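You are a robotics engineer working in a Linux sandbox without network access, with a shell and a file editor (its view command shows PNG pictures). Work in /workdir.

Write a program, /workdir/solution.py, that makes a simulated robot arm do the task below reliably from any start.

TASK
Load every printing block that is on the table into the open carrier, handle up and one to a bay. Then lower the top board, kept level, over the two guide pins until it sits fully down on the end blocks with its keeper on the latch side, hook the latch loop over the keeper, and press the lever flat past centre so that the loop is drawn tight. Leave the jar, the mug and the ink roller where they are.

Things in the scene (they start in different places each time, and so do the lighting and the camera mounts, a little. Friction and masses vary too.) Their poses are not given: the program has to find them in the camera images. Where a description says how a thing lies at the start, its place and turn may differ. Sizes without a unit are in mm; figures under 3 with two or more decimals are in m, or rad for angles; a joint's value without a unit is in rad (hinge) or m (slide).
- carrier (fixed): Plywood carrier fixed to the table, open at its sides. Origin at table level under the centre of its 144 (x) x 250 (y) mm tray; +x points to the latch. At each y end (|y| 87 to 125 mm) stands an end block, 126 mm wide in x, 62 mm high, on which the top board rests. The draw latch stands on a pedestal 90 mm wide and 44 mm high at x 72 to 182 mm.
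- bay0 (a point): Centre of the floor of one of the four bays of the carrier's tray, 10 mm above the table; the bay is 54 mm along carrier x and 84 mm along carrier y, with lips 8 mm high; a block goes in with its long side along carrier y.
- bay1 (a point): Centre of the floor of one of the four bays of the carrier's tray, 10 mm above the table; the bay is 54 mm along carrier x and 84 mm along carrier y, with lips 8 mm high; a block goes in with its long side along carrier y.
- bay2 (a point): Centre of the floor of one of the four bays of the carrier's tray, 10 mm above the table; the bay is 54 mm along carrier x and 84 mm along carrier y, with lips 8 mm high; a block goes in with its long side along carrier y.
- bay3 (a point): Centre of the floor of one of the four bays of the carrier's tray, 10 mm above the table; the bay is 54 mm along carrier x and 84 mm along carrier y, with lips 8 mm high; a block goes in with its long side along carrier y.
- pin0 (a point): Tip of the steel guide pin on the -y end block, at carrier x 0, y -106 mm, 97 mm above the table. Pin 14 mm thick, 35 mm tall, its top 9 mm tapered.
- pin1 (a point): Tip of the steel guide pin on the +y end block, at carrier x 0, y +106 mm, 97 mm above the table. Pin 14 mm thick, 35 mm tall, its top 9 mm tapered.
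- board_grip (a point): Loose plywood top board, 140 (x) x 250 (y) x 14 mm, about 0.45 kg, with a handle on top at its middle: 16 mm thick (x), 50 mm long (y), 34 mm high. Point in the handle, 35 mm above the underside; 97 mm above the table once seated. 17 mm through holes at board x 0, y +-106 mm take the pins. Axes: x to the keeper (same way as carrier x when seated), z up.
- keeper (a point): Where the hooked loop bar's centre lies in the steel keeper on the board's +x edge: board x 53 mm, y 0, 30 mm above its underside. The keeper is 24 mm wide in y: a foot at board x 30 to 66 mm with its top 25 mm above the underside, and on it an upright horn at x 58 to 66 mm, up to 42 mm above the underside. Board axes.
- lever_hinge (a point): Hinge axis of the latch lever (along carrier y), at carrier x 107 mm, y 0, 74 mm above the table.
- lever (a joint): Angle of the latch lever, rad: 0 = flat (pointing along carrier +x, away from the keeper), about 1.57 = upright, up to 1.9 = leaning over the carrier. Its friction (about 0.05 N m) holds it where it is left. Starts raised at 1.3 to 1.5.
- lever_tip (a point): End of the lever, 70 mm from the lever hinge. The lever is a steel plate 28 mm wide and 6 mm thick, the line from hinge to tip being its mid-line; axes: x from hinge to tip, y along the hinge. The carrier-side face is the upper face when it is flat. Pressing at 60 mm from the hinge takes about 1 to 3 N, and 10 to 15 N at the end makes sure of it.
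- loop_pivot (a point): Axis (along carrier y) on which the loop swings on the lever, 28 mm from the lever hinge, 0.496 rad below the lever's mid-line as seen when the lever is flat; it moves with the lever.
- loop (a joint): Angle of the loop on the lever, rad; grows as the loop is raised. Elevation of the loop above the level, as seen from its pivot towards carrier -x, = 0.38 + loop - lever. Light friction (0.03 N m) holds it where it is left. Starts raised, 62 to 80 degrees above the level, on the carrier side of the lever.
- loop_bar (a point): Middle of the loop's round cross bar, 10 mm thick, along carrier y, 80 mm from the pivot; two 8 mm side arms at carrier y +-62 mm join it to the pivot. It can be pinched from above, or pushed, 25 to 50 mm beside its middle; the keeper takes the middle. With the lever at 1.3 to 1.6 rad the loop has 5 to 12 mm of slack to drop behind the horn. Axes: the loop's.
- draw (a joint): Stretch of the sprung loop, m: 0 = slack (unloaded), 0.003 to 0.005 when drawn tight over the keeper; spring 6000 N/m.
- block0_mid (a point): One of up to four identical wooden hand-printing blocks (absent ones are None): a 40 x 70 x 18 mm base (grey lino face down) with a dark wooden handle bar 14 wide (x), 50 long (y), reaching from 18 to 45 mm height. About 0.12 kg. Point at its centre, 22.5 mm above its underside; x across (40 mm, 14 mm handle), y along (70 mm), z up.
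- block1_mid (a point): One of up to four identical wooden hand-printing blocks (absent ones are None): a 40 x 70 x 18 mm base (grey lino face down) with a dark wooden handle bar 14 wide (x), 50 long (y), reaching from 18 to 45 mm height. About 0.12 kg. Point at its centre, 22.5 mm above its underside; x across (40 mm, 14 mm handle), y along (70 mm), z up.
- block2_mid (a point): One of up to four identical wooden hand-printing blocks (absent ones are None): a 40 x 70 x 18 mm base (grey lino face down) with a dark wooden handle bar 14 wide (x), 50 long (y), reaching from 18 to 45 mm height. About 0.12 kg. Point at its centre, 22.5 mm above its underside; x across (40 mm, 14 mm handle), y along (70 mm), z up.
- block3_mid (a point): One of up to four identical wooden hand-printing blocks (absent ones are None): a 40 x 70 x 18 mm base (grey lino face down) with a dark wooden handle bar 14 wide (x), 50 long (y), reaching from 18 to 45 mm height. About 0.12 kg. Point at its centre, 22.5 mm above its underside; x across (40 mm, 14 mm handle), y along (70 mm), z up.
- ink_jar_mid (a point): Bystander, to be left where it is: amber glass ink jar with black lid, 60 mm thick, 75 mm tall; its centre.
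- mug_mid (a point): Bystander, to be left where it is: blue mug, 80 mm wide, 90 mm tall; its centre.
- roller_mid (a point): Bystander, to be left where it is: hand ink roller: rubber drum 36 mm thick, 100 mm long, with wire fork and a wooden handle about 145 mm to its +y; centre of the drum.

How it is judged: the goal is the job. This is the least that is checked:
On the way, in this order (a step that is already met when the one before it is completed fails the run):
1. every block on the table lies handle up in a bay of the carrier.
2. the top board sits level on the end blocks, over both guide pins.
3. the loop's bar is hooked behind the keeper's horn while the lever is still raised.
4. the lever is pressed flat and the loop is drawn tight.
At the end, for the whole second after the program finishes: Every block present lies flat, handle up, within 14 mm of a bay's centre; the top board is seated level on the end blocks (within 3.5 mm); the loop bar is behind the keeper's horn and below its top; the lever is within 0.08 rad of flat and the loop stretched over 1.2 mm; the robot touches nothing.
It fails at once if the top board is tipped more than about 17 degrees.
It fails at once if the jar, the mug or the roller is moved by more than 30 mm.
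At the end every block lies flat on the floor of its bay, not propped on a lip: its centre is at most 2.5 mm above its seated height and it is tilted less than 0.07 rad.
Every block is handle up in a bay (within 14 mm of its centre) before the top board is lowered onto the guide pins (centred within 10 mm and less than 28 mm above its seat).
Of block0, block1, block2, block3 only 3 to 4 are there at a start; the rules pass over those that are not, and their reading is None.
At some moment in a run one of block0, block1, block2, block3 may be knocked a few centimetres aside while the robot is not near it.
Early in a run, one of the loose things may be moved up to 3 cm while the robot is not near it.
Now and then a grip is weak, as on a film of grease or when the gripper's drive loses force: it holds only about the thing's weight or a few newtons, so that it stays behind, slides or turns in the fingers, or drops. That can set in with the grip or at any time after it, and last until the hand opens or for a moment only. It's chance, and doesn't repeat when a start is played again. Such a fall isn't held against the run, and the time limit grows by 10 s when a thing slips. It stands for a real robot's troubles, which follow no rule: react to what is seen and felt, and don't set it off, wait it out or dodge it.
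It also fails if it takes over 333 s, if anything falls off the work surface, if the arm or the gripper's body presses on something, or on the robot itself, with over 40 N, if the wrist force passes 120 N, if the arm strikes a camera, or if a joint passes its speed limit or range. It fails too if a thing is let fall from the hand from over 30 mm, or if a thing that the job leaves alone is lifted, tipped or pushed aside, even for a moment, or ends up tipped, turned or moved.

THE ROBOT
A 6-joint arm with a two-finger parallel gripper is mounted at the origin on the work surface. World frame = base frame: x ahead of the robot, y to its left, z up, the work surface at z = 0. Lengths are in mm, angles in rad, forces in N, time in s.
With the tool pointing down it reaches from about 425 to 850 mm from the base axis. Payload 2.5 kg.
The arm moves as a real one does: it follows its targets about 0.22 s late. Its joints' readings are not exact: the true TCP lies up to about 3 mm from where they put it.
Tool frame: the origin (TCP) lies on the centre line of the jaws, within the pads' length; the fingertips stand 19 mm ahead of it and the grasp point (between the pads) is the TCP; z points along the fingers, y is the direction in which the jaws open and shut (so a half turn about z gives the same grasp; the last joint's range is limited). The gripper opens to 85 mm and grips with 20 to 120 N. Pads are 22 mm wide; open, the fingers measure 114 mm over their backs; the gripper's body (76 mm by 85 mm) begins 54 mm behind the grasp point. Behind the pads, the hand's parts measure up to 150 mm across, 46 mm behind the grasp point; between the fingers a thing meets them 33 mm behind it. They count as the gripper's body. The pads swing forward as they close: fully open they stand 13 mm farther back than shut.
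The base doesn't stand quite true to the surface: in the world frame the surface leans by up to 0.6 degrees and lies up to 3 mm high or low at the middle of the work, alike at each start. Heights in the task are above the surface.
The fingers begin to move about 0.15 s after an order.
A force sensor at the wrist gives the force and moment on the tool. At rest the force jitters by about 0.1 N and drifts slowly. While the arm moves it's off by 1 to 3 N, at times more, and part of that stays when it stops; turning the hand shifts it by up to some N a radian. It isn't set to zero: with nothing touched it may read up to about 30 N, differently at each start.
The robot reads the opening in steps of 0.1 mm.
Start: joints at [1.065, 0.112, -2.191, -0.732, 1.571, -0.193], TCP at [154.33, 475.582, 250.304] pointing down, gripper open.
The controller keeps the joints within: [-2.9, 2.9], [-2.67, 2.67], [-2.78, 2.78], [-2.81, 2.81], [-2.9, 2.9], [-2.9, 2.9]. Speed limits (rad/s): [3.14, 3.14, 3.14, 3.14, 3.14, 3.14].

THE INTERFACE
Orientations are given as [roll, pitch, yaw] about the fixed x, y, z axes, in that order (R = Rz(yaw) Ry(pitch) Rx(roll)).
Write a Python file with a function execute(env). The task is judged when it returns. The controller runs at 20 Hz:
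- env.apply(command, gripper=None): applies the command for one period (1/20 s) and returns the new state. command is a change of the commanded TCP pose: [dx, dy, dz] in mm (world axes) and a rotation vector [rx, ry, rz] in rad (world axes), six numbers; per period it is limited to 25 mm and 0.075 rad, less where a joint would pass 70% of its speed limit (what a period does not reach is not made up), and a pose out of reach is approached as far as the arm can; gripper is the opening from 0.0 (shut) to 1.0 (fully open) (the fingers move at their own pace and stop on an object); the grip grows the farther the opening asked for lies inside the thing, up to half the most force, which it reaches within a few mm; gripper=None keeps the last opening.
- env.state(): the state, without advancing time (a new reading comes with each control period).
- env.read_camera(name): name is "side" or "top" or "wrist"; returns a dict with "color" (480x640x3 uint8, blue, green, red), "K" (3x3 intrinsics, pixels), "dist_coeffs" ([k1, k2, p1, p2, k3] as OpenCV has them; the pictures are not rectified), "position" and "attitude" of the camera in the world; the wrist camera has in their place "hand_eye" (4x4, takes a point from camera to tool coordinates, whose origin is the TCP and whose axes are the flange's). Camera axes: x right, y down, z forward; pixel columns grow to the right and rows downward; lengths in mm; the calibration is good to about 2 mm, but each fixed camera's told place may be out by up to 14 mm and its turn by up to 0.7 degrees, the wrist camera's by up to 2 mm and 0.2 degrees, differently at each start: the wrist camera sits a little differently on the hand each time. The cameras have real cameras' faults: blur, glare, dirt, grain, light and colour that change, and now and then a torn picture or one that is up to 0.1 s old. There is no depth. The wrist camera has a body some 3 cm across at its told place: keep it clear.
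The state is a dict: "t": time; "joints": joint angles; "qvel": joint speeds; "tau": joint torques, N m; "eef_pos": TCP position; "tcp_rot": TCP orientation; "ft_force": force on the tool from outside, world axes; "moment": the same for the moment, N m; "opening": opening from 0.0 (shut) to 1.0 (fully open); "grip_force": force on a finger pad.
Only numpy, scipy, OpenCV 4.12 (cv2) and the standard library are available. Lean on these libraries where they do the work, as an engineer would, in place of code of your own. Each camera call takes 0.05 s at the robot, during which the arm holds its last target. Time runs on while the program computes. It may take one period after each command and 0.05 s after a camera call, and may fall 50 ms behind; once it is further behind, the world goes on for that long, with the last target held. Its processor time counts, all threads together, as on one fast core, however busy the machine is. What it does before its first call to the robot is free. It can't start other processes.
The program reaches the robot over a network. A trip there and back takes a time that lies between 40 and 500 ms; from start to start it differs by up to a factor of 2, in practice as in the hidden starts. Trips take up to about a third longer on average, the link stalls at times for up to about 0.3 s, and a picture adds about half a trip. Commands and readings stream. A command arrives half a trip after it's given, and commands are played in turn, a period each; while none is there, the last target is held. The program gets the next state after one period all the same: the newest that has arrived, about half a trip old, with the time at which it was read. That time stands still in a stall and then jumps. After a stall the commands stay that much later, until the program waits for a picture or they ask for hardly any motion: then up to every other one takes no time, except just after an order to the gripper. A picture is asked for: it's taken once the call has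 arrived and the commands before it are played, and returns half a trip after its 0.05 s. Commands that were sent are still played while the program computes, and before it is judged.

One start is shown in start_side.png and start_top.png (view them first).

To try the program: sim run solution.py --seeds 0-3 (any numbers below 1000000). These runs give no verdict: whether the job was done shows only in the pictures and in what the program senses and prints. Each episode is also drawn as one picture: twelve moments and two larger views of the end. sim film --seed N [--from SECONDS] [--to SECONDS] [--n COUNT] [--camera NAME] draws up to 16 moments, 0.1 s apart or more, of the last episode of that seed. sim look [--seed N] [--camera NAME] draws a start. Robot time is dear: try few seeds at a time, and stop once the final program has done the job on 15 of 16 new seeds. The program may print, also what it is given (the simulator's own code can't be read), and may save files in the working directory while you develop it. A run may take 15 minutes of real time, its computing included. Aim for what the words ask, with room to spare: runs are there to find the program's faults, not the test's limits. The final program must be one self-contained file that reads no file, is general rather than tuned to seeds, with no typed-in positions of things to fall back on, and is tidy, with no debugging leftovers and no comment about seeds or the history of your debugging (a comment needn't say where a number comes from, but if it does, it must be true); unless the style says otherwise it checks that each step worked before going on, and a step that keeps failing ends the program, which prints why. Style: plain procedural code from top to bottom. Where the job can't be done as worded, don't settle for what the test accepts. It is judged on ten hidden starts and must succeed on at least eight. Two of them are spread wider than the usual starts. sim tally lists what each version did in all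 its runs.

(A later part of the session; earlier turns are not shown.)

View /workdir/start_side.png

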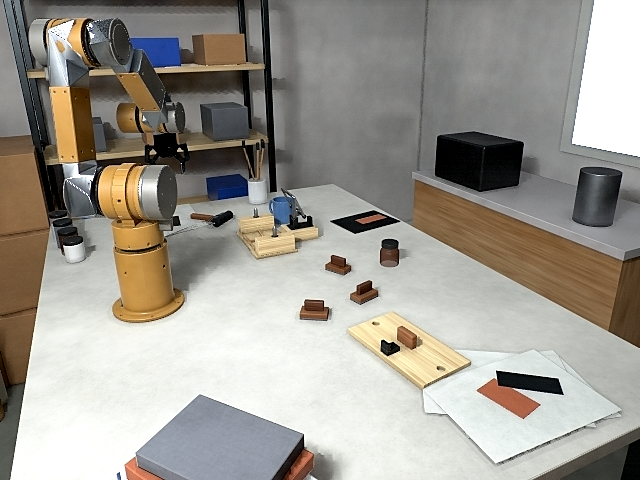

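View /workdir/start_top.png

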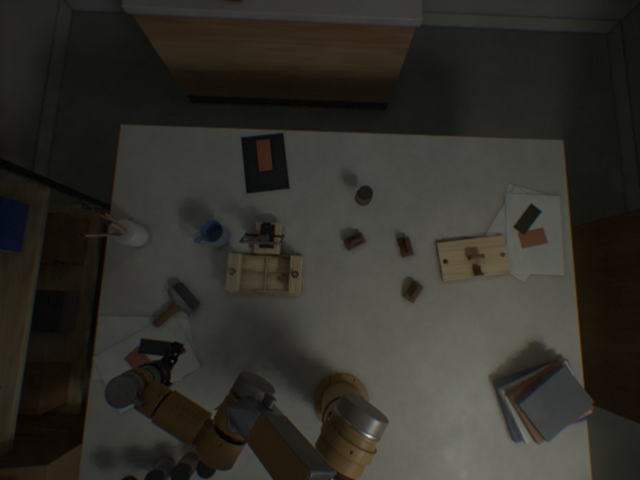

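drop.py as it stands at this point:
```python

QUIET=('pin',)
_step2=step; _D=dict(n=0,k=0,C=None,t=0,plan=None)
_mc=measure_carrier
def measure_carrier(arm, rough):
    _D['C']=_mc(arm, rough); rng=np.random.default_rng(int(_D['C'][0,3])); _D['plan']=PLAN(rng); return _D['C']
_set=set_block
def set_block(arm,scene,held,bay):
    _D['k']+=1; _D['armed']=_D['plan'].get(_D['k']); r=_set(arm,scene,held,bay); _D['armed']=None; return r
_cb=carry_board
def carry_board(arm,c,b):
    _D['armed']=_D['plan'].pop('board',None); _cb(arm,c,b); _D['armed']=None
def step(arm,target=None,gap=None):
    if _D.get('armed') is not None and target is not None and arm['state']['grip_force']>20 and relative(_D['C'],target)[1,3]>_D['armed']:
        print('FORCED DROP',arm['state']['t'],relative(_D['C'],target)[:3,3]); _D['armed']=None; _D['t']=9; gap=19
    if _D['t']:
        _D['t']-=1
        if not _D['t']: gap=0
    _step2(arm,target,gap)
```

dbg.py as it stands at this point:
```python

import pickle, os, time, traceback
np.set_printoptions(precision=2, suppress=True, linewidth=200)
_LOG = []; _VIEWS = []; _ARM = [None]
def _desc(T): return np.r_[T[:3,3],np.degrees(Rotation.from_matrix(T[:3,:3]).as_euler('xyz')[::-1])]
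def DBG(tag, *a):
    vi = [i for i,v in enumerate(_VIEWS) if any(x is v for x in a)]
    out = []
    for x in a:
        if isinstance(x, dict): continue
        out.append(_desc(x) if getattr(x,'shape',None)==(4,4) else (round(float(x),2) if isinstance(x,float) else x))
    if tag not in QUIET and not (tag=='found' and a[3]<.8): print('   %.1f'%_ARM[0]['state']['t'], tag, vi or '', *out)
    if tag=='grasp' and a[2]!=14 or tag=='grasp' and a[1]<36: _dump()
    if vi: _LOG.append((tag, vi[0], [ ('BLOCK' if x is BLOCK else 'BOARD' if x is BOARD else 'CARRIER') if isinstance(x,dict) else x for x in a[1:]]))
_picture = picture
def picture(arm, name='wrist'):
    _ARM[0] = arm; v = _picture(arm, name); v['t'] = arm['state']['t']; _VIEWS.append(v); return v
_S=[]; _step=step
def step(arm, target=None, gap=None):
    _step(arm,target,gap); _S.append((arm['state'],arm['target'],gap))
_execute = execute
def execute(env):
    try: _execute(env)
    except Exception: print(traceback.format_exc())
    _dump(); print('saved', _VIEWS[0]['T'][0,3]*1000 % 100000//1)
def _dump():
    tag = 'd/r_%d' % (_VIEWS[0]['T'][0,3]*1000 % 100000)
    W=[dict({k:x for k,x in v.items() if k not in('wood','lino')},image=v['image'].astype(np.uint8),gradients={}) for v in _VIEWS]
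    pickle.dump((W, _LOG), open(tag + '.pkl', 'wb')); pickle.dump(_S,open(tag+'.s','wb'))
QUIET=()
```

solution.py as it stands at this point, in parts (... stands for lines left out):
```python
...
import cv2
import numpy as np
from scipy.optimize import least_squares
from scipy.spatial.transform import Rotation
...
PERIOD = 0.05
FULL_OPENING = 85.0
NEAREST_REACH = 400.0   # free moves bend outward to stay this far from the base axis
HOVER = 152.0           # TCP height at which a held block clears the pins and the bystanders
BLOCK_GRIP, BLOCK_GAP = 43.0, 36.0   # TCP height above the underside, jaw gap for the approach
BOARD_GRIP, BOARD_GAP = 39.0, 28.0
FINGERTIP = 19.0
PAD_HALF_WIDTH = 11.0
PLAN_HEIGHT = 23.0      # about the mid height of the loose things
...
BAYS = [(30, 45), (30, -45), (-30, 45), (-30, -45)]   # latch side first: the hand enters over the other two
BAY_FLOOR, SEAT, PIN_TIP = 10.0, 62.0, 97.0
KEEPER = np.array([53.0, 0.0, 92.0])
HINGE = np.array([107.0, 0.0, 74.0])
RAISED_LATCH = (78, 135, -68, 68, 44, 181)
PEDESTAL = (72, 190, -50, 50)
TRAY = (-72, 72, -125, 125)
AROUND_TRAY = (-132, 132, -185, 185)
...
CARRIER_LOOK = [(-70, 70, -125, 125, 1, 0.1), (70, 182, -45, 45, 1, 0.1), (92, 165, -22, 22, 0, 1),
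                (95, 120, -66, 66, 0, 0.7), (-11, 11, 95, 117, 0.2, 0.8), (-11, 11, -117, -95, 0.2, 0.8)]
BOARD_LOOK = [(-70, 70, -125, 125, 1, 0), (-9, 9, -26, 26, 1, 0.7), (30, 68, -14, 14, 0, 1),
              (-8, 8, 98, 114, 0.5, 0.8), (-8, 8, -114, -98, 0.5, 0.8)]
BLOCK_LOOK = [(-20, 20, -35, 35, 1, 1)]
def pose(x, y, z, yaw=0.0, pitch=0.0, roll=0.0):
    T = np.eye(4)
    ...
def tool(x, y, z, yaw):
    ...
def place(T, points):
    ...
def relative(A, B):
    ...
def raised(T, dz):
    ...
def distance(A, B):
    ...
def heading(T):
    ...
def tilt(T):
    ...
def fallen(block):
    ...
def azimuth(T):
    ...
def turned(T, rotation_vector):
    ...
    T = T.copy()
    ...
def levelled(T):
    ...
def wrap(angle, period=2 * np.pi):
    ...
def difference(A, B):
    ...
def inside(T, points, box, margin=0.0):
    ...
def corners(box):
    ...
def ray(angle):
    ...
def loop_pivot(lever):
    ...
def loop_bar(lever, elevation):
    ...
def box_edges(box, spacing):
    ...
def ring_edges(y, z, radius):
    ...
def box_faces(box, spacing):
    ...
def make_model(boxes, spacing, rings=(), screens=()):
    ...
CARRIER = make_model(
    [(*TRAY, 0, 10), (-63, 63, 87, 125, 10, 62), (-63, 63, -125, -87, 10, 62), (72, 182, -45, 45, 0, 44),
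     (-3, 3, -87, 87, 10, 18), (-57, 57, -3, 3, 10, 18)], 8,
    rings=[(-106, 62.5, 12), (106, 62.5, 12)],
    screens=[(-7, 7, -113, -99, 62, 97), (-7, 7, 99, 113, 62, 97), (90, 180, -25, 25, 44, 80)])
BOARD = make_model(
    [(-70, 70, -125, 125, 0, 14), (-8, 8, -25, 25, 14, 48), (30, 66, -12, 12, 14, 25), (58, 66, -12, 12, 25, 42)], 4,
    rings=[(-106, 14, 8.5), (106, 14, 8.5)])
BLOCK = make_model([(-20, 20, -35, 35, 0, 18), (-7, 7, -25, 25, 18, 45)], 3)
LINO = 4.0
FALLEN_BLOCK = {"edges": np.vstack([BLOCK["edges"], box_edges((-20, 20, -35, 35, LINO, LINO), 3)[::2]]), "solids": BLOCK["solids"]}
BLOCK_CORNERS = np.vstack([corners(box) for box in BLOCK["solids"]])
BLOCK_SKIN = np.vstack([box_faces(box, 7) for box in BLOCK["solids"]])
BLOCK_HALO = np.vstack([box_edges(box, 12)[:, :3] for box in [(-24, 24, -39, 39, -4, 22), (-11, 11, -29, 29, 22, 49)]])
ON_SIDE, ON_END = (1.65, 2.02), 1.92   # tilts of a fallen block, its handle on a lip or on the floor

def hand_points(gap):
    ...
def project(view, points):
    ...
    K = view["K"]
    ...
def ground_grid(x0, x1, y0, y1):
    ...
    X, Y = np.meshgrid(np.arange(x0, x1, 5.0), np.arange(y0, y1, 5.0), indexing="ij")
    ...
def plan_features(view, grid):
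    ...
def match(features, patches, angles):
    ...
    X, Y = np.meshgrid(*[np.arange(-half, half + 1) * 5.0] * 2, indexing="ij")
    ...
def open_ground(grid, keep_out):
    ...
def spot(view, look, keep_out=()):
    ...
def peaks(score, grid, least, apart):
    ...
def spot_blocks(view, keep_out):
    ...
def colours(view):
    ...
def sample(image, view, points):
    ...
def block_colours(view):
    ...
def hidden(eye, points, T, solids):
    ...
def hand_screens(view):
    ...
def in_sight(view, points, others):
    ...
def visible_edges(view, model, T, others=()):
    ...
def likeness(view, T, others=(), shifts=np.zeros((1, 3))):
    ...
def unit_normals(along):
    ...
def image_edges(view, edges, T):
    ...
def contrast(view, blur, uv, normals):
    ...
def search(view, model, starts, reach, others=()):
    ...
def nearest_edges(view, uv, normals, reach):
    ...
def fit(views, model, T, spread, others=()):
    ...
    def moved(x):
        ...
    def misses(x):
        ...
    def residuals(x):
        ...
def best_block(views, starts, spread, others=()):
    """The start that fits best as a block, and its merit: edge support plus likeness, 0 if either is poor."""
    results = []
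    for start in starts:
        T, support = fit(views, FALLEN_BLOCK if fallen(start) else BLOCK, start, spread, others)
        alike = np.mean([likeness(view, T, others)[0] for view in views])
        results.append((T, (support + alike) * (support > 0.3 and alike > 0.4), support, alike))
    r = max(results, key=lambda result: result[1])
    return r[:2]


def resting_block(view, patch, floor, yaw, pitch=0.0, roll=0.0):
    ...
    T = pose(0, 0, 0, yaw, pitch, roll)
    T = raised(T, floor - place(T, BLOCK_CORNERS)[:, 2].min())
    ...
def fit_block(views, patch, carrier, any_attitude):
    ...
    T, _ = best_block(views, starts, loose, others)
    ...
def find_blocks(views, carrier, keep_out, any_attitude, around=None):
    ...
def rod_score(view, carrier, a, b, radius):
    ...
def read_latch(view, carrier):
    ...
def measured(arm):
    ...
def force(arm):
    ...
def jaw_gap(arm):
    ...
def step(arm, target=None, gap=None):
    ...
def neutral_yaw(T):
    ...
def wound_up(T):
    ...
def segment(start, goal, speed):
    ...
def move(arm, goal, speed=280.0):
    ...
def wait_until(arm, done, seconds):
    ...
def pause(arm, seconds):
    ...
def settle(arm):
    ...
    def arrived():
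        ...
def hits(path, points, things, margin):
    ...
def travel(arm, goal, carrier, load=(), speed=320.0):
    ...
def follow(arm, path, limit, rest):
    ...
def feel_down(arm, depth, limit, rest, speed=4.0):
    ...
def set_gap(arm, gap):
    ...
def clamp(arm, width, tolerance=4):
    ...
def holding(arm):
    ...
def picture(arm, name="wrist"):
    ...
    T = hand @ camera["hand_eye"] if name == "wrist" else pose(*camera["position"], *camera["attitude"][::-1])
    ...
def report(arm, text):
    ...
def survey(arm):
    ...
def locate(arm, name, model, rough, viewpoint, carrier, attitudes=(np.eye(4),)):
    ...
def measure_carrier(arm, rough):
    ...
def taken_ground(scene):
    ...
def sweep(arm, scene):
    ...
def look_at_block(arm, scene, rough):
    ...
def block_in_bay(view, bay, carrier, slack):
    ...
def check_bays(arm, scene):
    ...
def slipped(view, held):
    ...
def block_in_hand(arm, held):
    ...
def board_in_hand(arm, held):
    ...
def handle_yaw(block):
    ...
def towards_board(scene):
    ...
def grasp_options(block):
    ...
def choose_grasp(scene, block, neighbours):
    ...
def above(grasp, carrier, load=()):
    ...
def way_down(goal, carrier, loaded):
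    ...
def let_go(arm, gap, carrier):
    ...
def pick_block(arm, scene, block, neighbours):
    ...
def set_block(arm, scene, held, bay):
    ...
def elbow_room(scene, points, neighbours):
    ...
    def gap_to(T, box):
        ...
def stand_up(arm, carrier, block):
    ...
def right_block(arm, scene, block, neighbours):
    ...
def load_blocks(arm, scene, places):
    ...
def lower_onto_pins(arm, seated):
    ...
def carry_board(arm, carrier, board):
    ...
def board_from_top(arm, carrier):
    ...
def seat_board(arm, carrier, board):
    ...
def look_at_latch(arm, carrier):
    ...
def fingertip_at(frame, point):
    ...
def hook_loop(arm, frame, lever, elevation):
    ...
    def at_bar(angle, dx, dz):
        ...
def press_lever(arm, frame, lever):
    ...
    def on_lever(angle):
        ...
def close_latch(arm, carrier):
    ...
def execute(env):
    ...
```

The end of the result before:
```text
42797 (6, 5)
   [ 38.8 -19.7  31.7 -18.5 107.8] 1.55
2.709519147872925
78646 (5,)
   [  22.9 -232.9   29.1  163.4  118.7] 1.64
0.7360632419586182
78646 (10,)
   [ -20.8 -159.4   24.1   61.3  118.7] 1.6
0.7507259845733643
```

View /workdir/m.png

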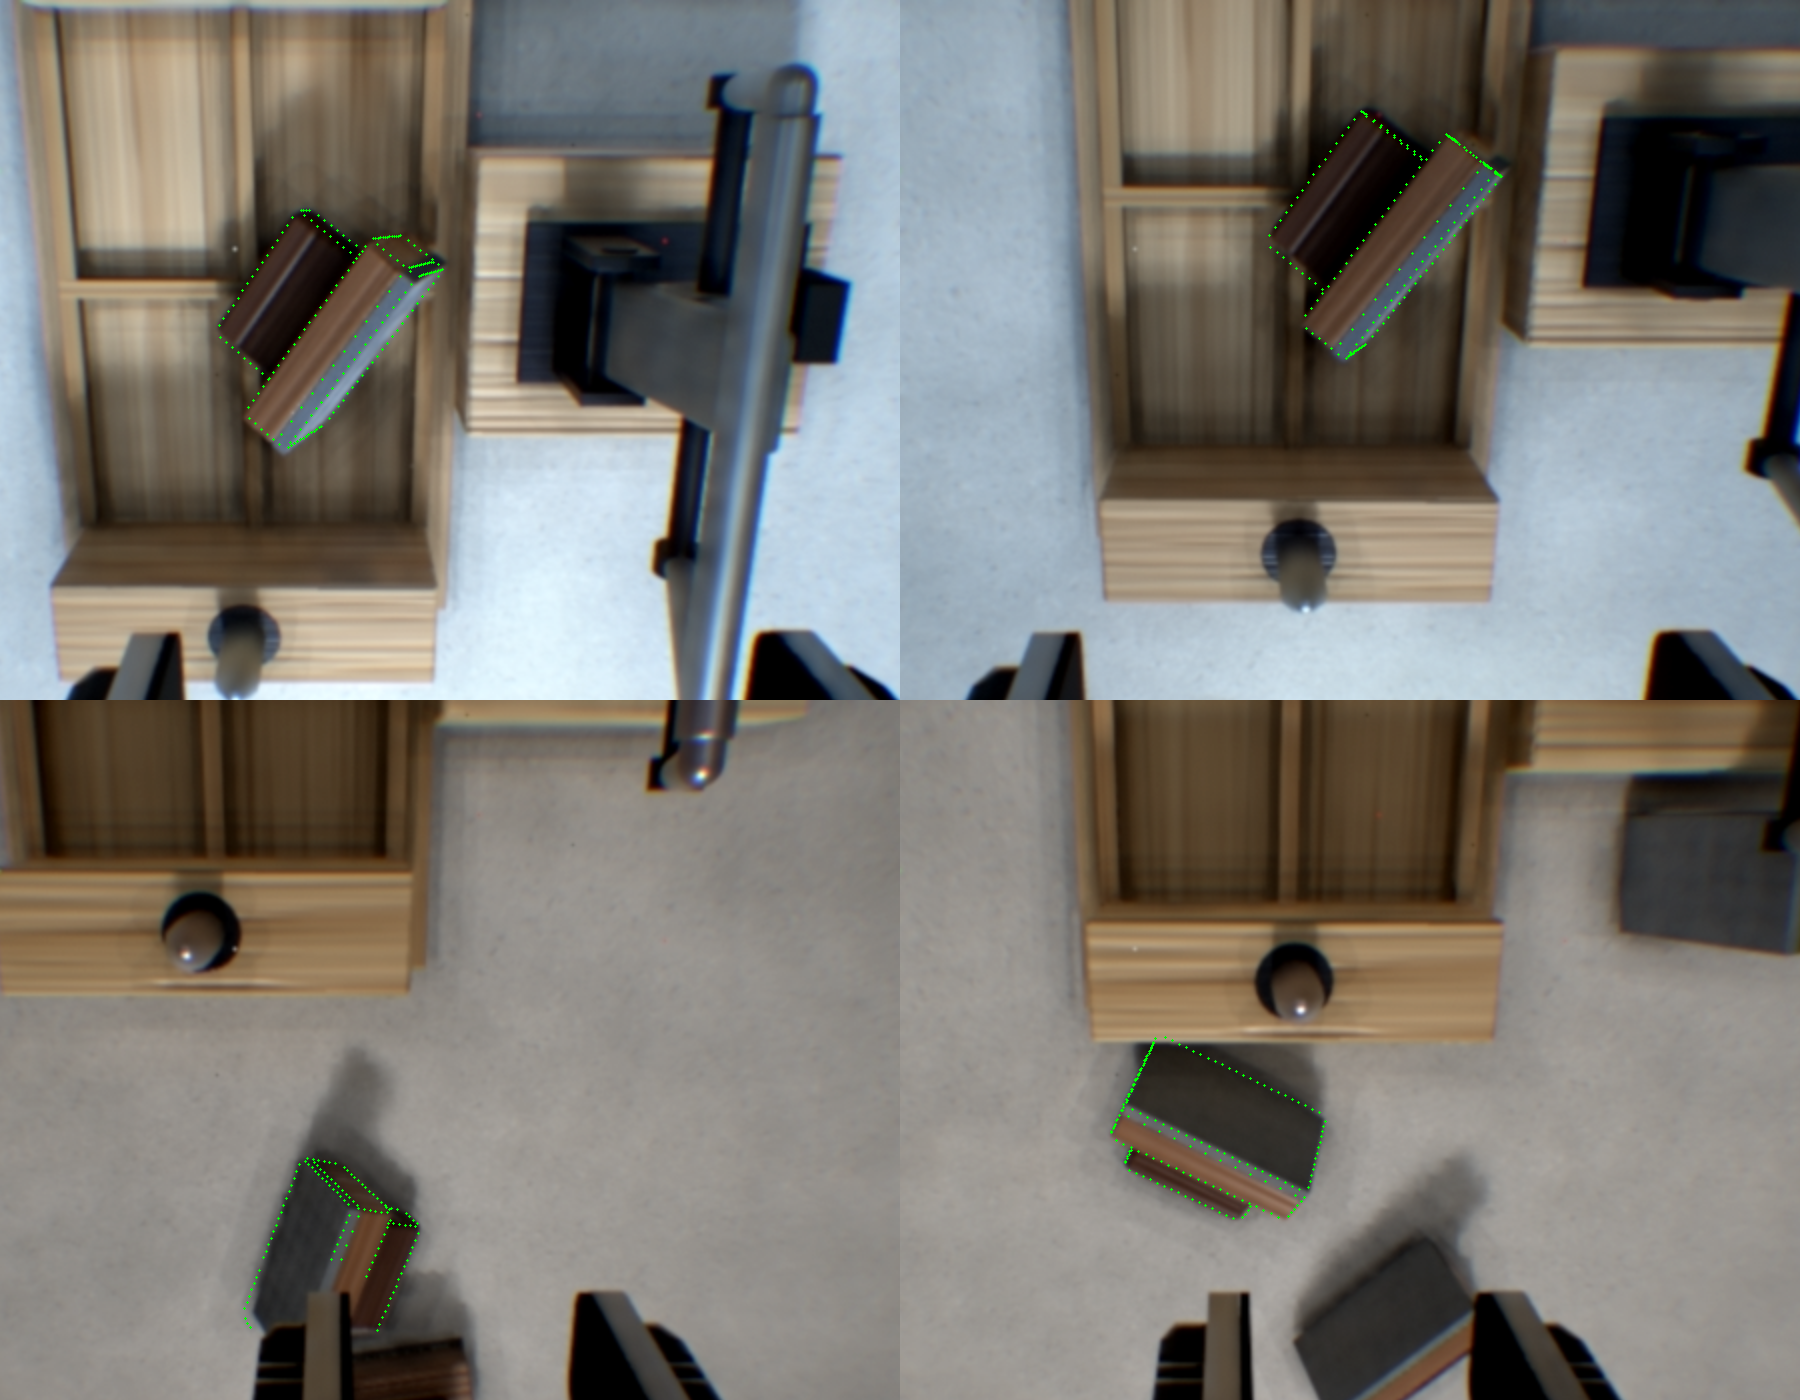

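```bash
cd /workdir; python3 - <<'E'
s=open('solution.py').read()
s=s.replace("LINO = 4.0","LINO = 4.5").replace("alike = np.mean([likeness(view, T, others)[0] for view in views])","alike = [likeness(view, T, others)[0] for view in views]\n        alike = sum(alike) / max(np.count_nonzero(alike), 1)")
open('solution.py','w').write(s)
E
sed -i "s/QUIET=('pin',)/QUIET=('pin','cover')/" drop.py; sed -i "s/not (tag=='found' and a\[3\]<.8)/not (tag in('found','bay') and a[3]<.7)/" dbg.py
(cat solution.py dbg.py drop.py; echo "PLAN=lambda r:{1:r.uniform(-150,-40),'board':r.uniform(-380,-300)}") > dev.py; time sim run dev.py --seeds 3,7
```

```text
seed 3: ran (226.67 s, 42.91 s of it while the program computed)
  peaks (forces smoothed over 0.04 s; joint_speed as a share of its limit): {'wrist_N': 16.17, 'joint_speed': 0.4}
  printed:
       6.0 carrier [1] [433.56 202.98   4.6    2.5    0.01  -0.03] 0.71
       8.0 carrier [2] [433.73 203.44   4.77   2.4   -0.04  -0.08] 0.67
       13.3 found [3] [ 651.31 -228.64    0.42   67.69    0.05   -0.  ] 1.47
       13.3 found [3] [ 553.22 -246.31    4.12   27.84    0.14    0.02] 1.45
       13.3 grasp  [ 553.32 -246.27   47.12  -62.16    0.    180.  ] 36.0 14 0
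    FORCED DROP 21.9333 [  6.58 -99.97 147.23]
      23.7 s  a block did not reach its bay
       29.4 found [6] [ 485.66  199.1    48.04   24.11   62.84 -170.1 ] 1.52
       29.4 found [6] [ 485.66  198.49   46.68   21.29   63.95 -173.53] 1.47
      29.4 s  a block has fallen over
       29.4 grasp  [477.83 197.29  46.99  15.28   0.   180.  ] 85.0 70 0
       62.0 found [8] [ 628.7  -161.24    3.6    63.24    0.01    0.04] 1.16
       62.0 found [8] [ 558.49 -134.28    3.67   -7.43    0.08   -0.06] 1.49
       62.0 grasp  [ 558.55 -134.24   46.67   82.57    0.    180.  ] 36.0 14 0
       71.2 in_hand [9] [ 461.52  247.86  108.95 -177.28   -0.      0.06] 1.07 [ 0.38  1.69 -0.05  0.32 -0.01  0.05] 1.22 [ 0.47  2.53 -4.59  0.06  0.02 -2.67]
       76.3 set  -4.47 [-0.5  -0.3   0.76]
      80.3 s  a block did not reach its bay
       86.2 found [13] [456.31 251.1   24.88 172.    -0.3   -0.82] 0.76
       86.2 found [13] [460.36 257.72  53.47   2.44  -0.23   1.41] 0.93
       86.2 grasp  [459.72 268.65  96.75  92.44   0.   180.  ] 26 14 0
     106.2 s  a block did not reach its bay
       112.0 found [16] [459.45 253.59  34.38   1.57   3.54  -1.35] 1.05
       112.0 found [16] [471.41 230.1    8.94  93.25  -2.64  -3.28] 0.96
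       112.0 grasp  [462.08 254.68  77.29  91.57   0.   180.  ] 36.0 14 0
     128.5 s  a block did not reach its bay
       134.2 found [19] [462.99 249.4   24.14   1.76  -0.38  -1.52] 0.91
       134.2 found [19] [471.32 229.75   7.11  93.62  -4.03  -3.13] 0.96
       134.2 grasp  [457.21 225.89  49.28   3.62   0.   180.  ] 36.0 14 0
     148.1 s  a block did not reach its bay
       155.3 found [22] [468.28 262.79   8.08   4.06  -4.87  -2.59] 0.93
       155.3 found [22] [471.31 229.44   5.86  93.88  -4.31  -3.16] 0.98
       155.3 grasp  [457.21 225.3   48.02   3.88   0.   180.  ] 36.0 14 0
     170.7 s  a block did not reach its bay
       177.8 found [25] [464.61 252.77  18.6    2.92   1.21   3.34] 1.23
       177.8 found [25] [470.91 229.29   2.72  92.83  -6.7   -1.9 ] 0.85
       177.8 grasp  [ 465.65  250.32   61.51   92.92    0.   -180.  ] 36.0 14 0
       197.3 in_hand [26] [ 461.31  252.02  109.02 -177.44    0.06   -0.14] 1.03 [ 0.41  0.13  0.    0.16  0.05 -0.13] 1.16 [ 0.53  1.18 -6.22 -0.06  0.08 -2.51]
       200.1 set  3.81 [-2.31 -0.23  7.88]
     204.2 s  a block did not reach its bay
       210.0 found [30] [461.3  263.19  25.1    2.61   5.19  -3.44] 0.79
       210.0 found [30] [471.33 229.51   6.1   93.6   -4.61  -3.51] 0.92
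       210.0 grasp  [456.97 225.2   48.15   3.6    0.   180.  ] 36.0 14 0
     225.2 s  a block did not reach its bay
     225.2 s  stopped: the blocks keep failing to reach their bays
    saved 78646.0
seed 7: ran (343.89 s, 56.26 s of it while the program computed)
  peaks (forces smoothed over 0.04 s; joint_speed as a share of its limit): {'wrist_N': 29.52, 'joint_speed': 0.42}
  printed:
       6.4 carrier [1] [500.74 187.35   3.63   3.06  -0.04  -0.05] 0.67
       8.6 carrier [2] [500.73 187.81   3.63   2.99  -0.06  -0.11] 0.61
       12.2 found [3] [646.03 -99.26   0.18  19.02  -0.02   0.02] 1.56
       12.2 grasp  [646.02 -99.28  43.18 109.02   0.   180.  ] 36.0 14 0
    FORCED DROP 17.6417 [  9.   -85.   148.37]
      19.5 s  a block did not reach its bay
       21.6 bay [4] [522.94 155.56  13.65  -4.61   0.01   0.02] 0.92 [-9.5  11.63  0.02 -7.6   0.01  0.02]
       25.6 found [6] [ 550.24  172.19   43.87   16.12   63.63 -157.69] 1.55
       25.6 found [6] [ 550.3   171.71   43.     15.58   63.6  -158.37] 1.54
      25.6 s  a block has fallen over
       25.6 grasp  [542.13 173.4   43.17  -4.06   0.   180.  ] 85.0 70 0
       59.7 found [8] [ 572.57 -229.09    0.62   11.12   -0.07   -0.05] 1.54
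       59.7 found [8] [ 667.22 -205.44    4.2    96.12   -0.1     0.02] 1.13
       59.7 grasp  [ 572.51 -229.07   43.62  101.12    0.   -180.  ] 36.0 14 0
       69.2 in_hand [9] [ 527.53  235.23  108.93 -176.37    0.02   -0.01] 1.04 [ 0.76 -1.02 -0.07  0.64  0.02 -0.02] 1.0 [ 1.14  0.46 -5.33 -0.05  0.25  0.43]
       72.7 set  1.41 [-1.82 -1.02  7.43]
      77.0 s  a block did not reach its bay
       83.1 found [13] [529.47 235.14  24.11   2.75   0.47   0.15] 0.96
       83.1 grasp  [529.83 235.05  67.11  92.75   0.   180.  ] 36.0 14 0
       103.3 in_hand [14] [ 527.45  236.86  108.97 -176.09    0.06    0.12] 1.09 [ 0.76 -2.51 -0.04  0.91  0.05  0.11] 1.06 [  1.22   0.33 -10.73   0.2    0.3   -1.89]
       105.6 set  10.4 [-3.63 -0.87 13.26]
     109.8 s  a block did not reach its bay
       115.9 found [18] [530.9  232.73  16.98   3.21   0.71  -1.73] 1.16
       115.9 found [18] [ 528.12  280.37   18.38 -176.87   -1.29    0.05] 1.07
       115.9 grasp  [531.36 234.06  59.96  93.21   0.   180.  ] 36.0 14 0
       135.0 in_hand [19] [ 527.74  233.23  109.02 -176.35   -0.01   -0.04] 1.08 [ 0.71 -0.4  -0.    0.67 -0.01 -0.04] 1.12 [ 0.91  1.52 -8.93  0.29 -0.12 -3.42]
       137.9 set  3.51 [-0.72  0.43  6.22]
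       142.4 bay [20] [528.71 235.44  13.41   3.09  -0.2    0.02] 0.96 [ 0.43  1.11 -0.22  0.09 -0.2   0.02]
     142.4 s  block set in the bay at (30, 45)
       148.5 found [23] [529.78 233.56  18.73   3.07  -2.93   0.76] 1.03
       148.5 found [23] [526.25 242.83  51.46   2.62   2.78   2.54] 0.97
       148.5 grasp  [527.62 232.87  61.67  93.07   0.   180.  ] 36.0 14 0
       169.2 in_hand [24] [ 527.53  236.34  108.98 -176.32   -0.07   -0.02] 1.14 [ 0.7  -1.52 -0.03  0.69 -0.07 -0.03] 1.15 [ 1.02  0.31 -9.03  0.07  0.15 -2.96]
       172.0 set  5.3 [-2.66 -0.57  7.36]
     176.5 s  a block did not reach its bay
       182.5 found [28] [529.49 234.22  22.42   2.94   0.57   0.97] 1.01
       182.5 found [28] [526.46 242.68  51.51   2.79   2.69   2.04] 0.97
       182.5 grasp  [529.96 233.52  65.41  92.94   0.   180.  ] 36.0 14 0
       202.7 in_hand [29] [ 527.48  236.6   109.   -176.15    0.01    0.05] 1.08 [ 0.74 -1.62 -0.01  0.85  0.01  0.05] 1.06 [  1.2    1.5  -13.15   0.06  -0.06  -2.99]
       205.1 set  8.84 [-3.41 -0.72 10.91]
       209.4 bay [30] [530.01 236.    13.77   2.68  -0.23   0.01] 0.96 [ 1.76  1.59  0.14 -0.31 -0.23  0.01]
     209.4 s  block set in the bay at (30, 45)
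       215.6 found [33] [530.02 233.21  19.09   3.34   0.85  -0.14] 1.07
       215.6 found [33] [527.87 280.38  20.82   3.22   0.28  -1.1 ] 0.95
       215.6 found [33] [527.47 242.04  64.55   3.06   5.24  -4.07] 0.87
       215.6 found [33] [527.21 272.3   16.8    3.55   1.86   1.09] 0.77
       215.6 grasp  [530.65 233.35  62.09  93.34   0.   180.  ] 36.0 14 0
       235.6 in_hand [34] [ 527.56  235.04  109.02 -176.37   -0.06   -0.01] 1.15 [ 0.73 -0.84 -0.01  0.64 -0.06 -0.  ] 1.09 [  1.08   2.16 -10.03   0.07   0.05   0.92]
       238.1 set  5.59 [-2.76 -0.73  8.77]
     242.4 s  a block did not reach its bay
       248.3 found [38] [527.87 233.59  20.36   2.87   0.5   -0.09] 1.06
       248.3 found [38] [523.31 248.66  19.61   9.74   2.75  -2.92] 0.77
       248.3 found [38] [528.68 242.39  66.55   2.73   0.43  -0.24] 0.91
       248.3 grasp  [528.24 233.68  63.35  92.87   0.   180.  ] 36.0 14 0
       268.5 in_hand [39] [ 527.55  235.62  108.97 -176.29   -0.02    0.03] 1.14 [ 0.73 -1.45 -0.04  0.72 -0.02  0.02] 1.13 [ 1.11  0.28 -7.16  0.14  0.37 -1.96]
       271.2 set  6.8 [-3.39 -1.36 11.38]
     275.6 s  a block did not reach its bay
       281.7 found [43] [529.31 234.54  24.26   3.06   0.56   2.67] 1.07
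       281.7 found [43] [527.41 242.03  63.72   3.23   3.98  -4.01] 0.86
       281.7 grasp  [529.84 232.56  67.21  93.06   0.   180.  ] 36.0 14 0
       302.0 in_hand [44] [ 527.09  237.71  108.97 -176.73    0.05    0.12] 0.98 [ 1.05 -1.42 -0.04  0.28  0.05  0.13] 0.98 [ 1.24  1.29 -5.52  0.12  0.05 10.97]
       304.3 set  10.54 [-3.34 -0.17  9.51]
     308.6 s  a block did not reach its bay
       314.7 found [48] [529.89 232.41  15.4    3.4   -0.38  -2.86] 1.08
       314.7 found [48] [526.34 279.72  16.35   3.59   1.47  -0.04] 1.03
       314.7 found [48] [527.37 242.05  64.08   3.13   4.55  -4.03] 0.88
       314.7 grasp  [529.48 234.54  58.35  93.4    0.   180.  ] 36.0 14 0
       334.6 in_hand [49] [ 527.71  232.44  108.91 -176.37   -0.02    0.06] 1.11 [ 0.72 -0.26 -0.1   0.63 -0.02  0.07] 1.14 [ 0.92 -0.08 -3.68  0.2   0.13 -4.23]
       338.0 set  1.79 [-1.59 -0.61  6.91]
     342.2 s  a block did not reach its bay
     342.2 s  stopped: the blocks keep failing to reach their bays
    saved 42797.0
seed 3 drawn, picture: /workdir/pics/film_18_3.png
seed 7 drawn, picture: /workdir/pics/film_18_7.png
2 run

real	4m51.337s
user	0m0.030s
sys	0m0.000s
```

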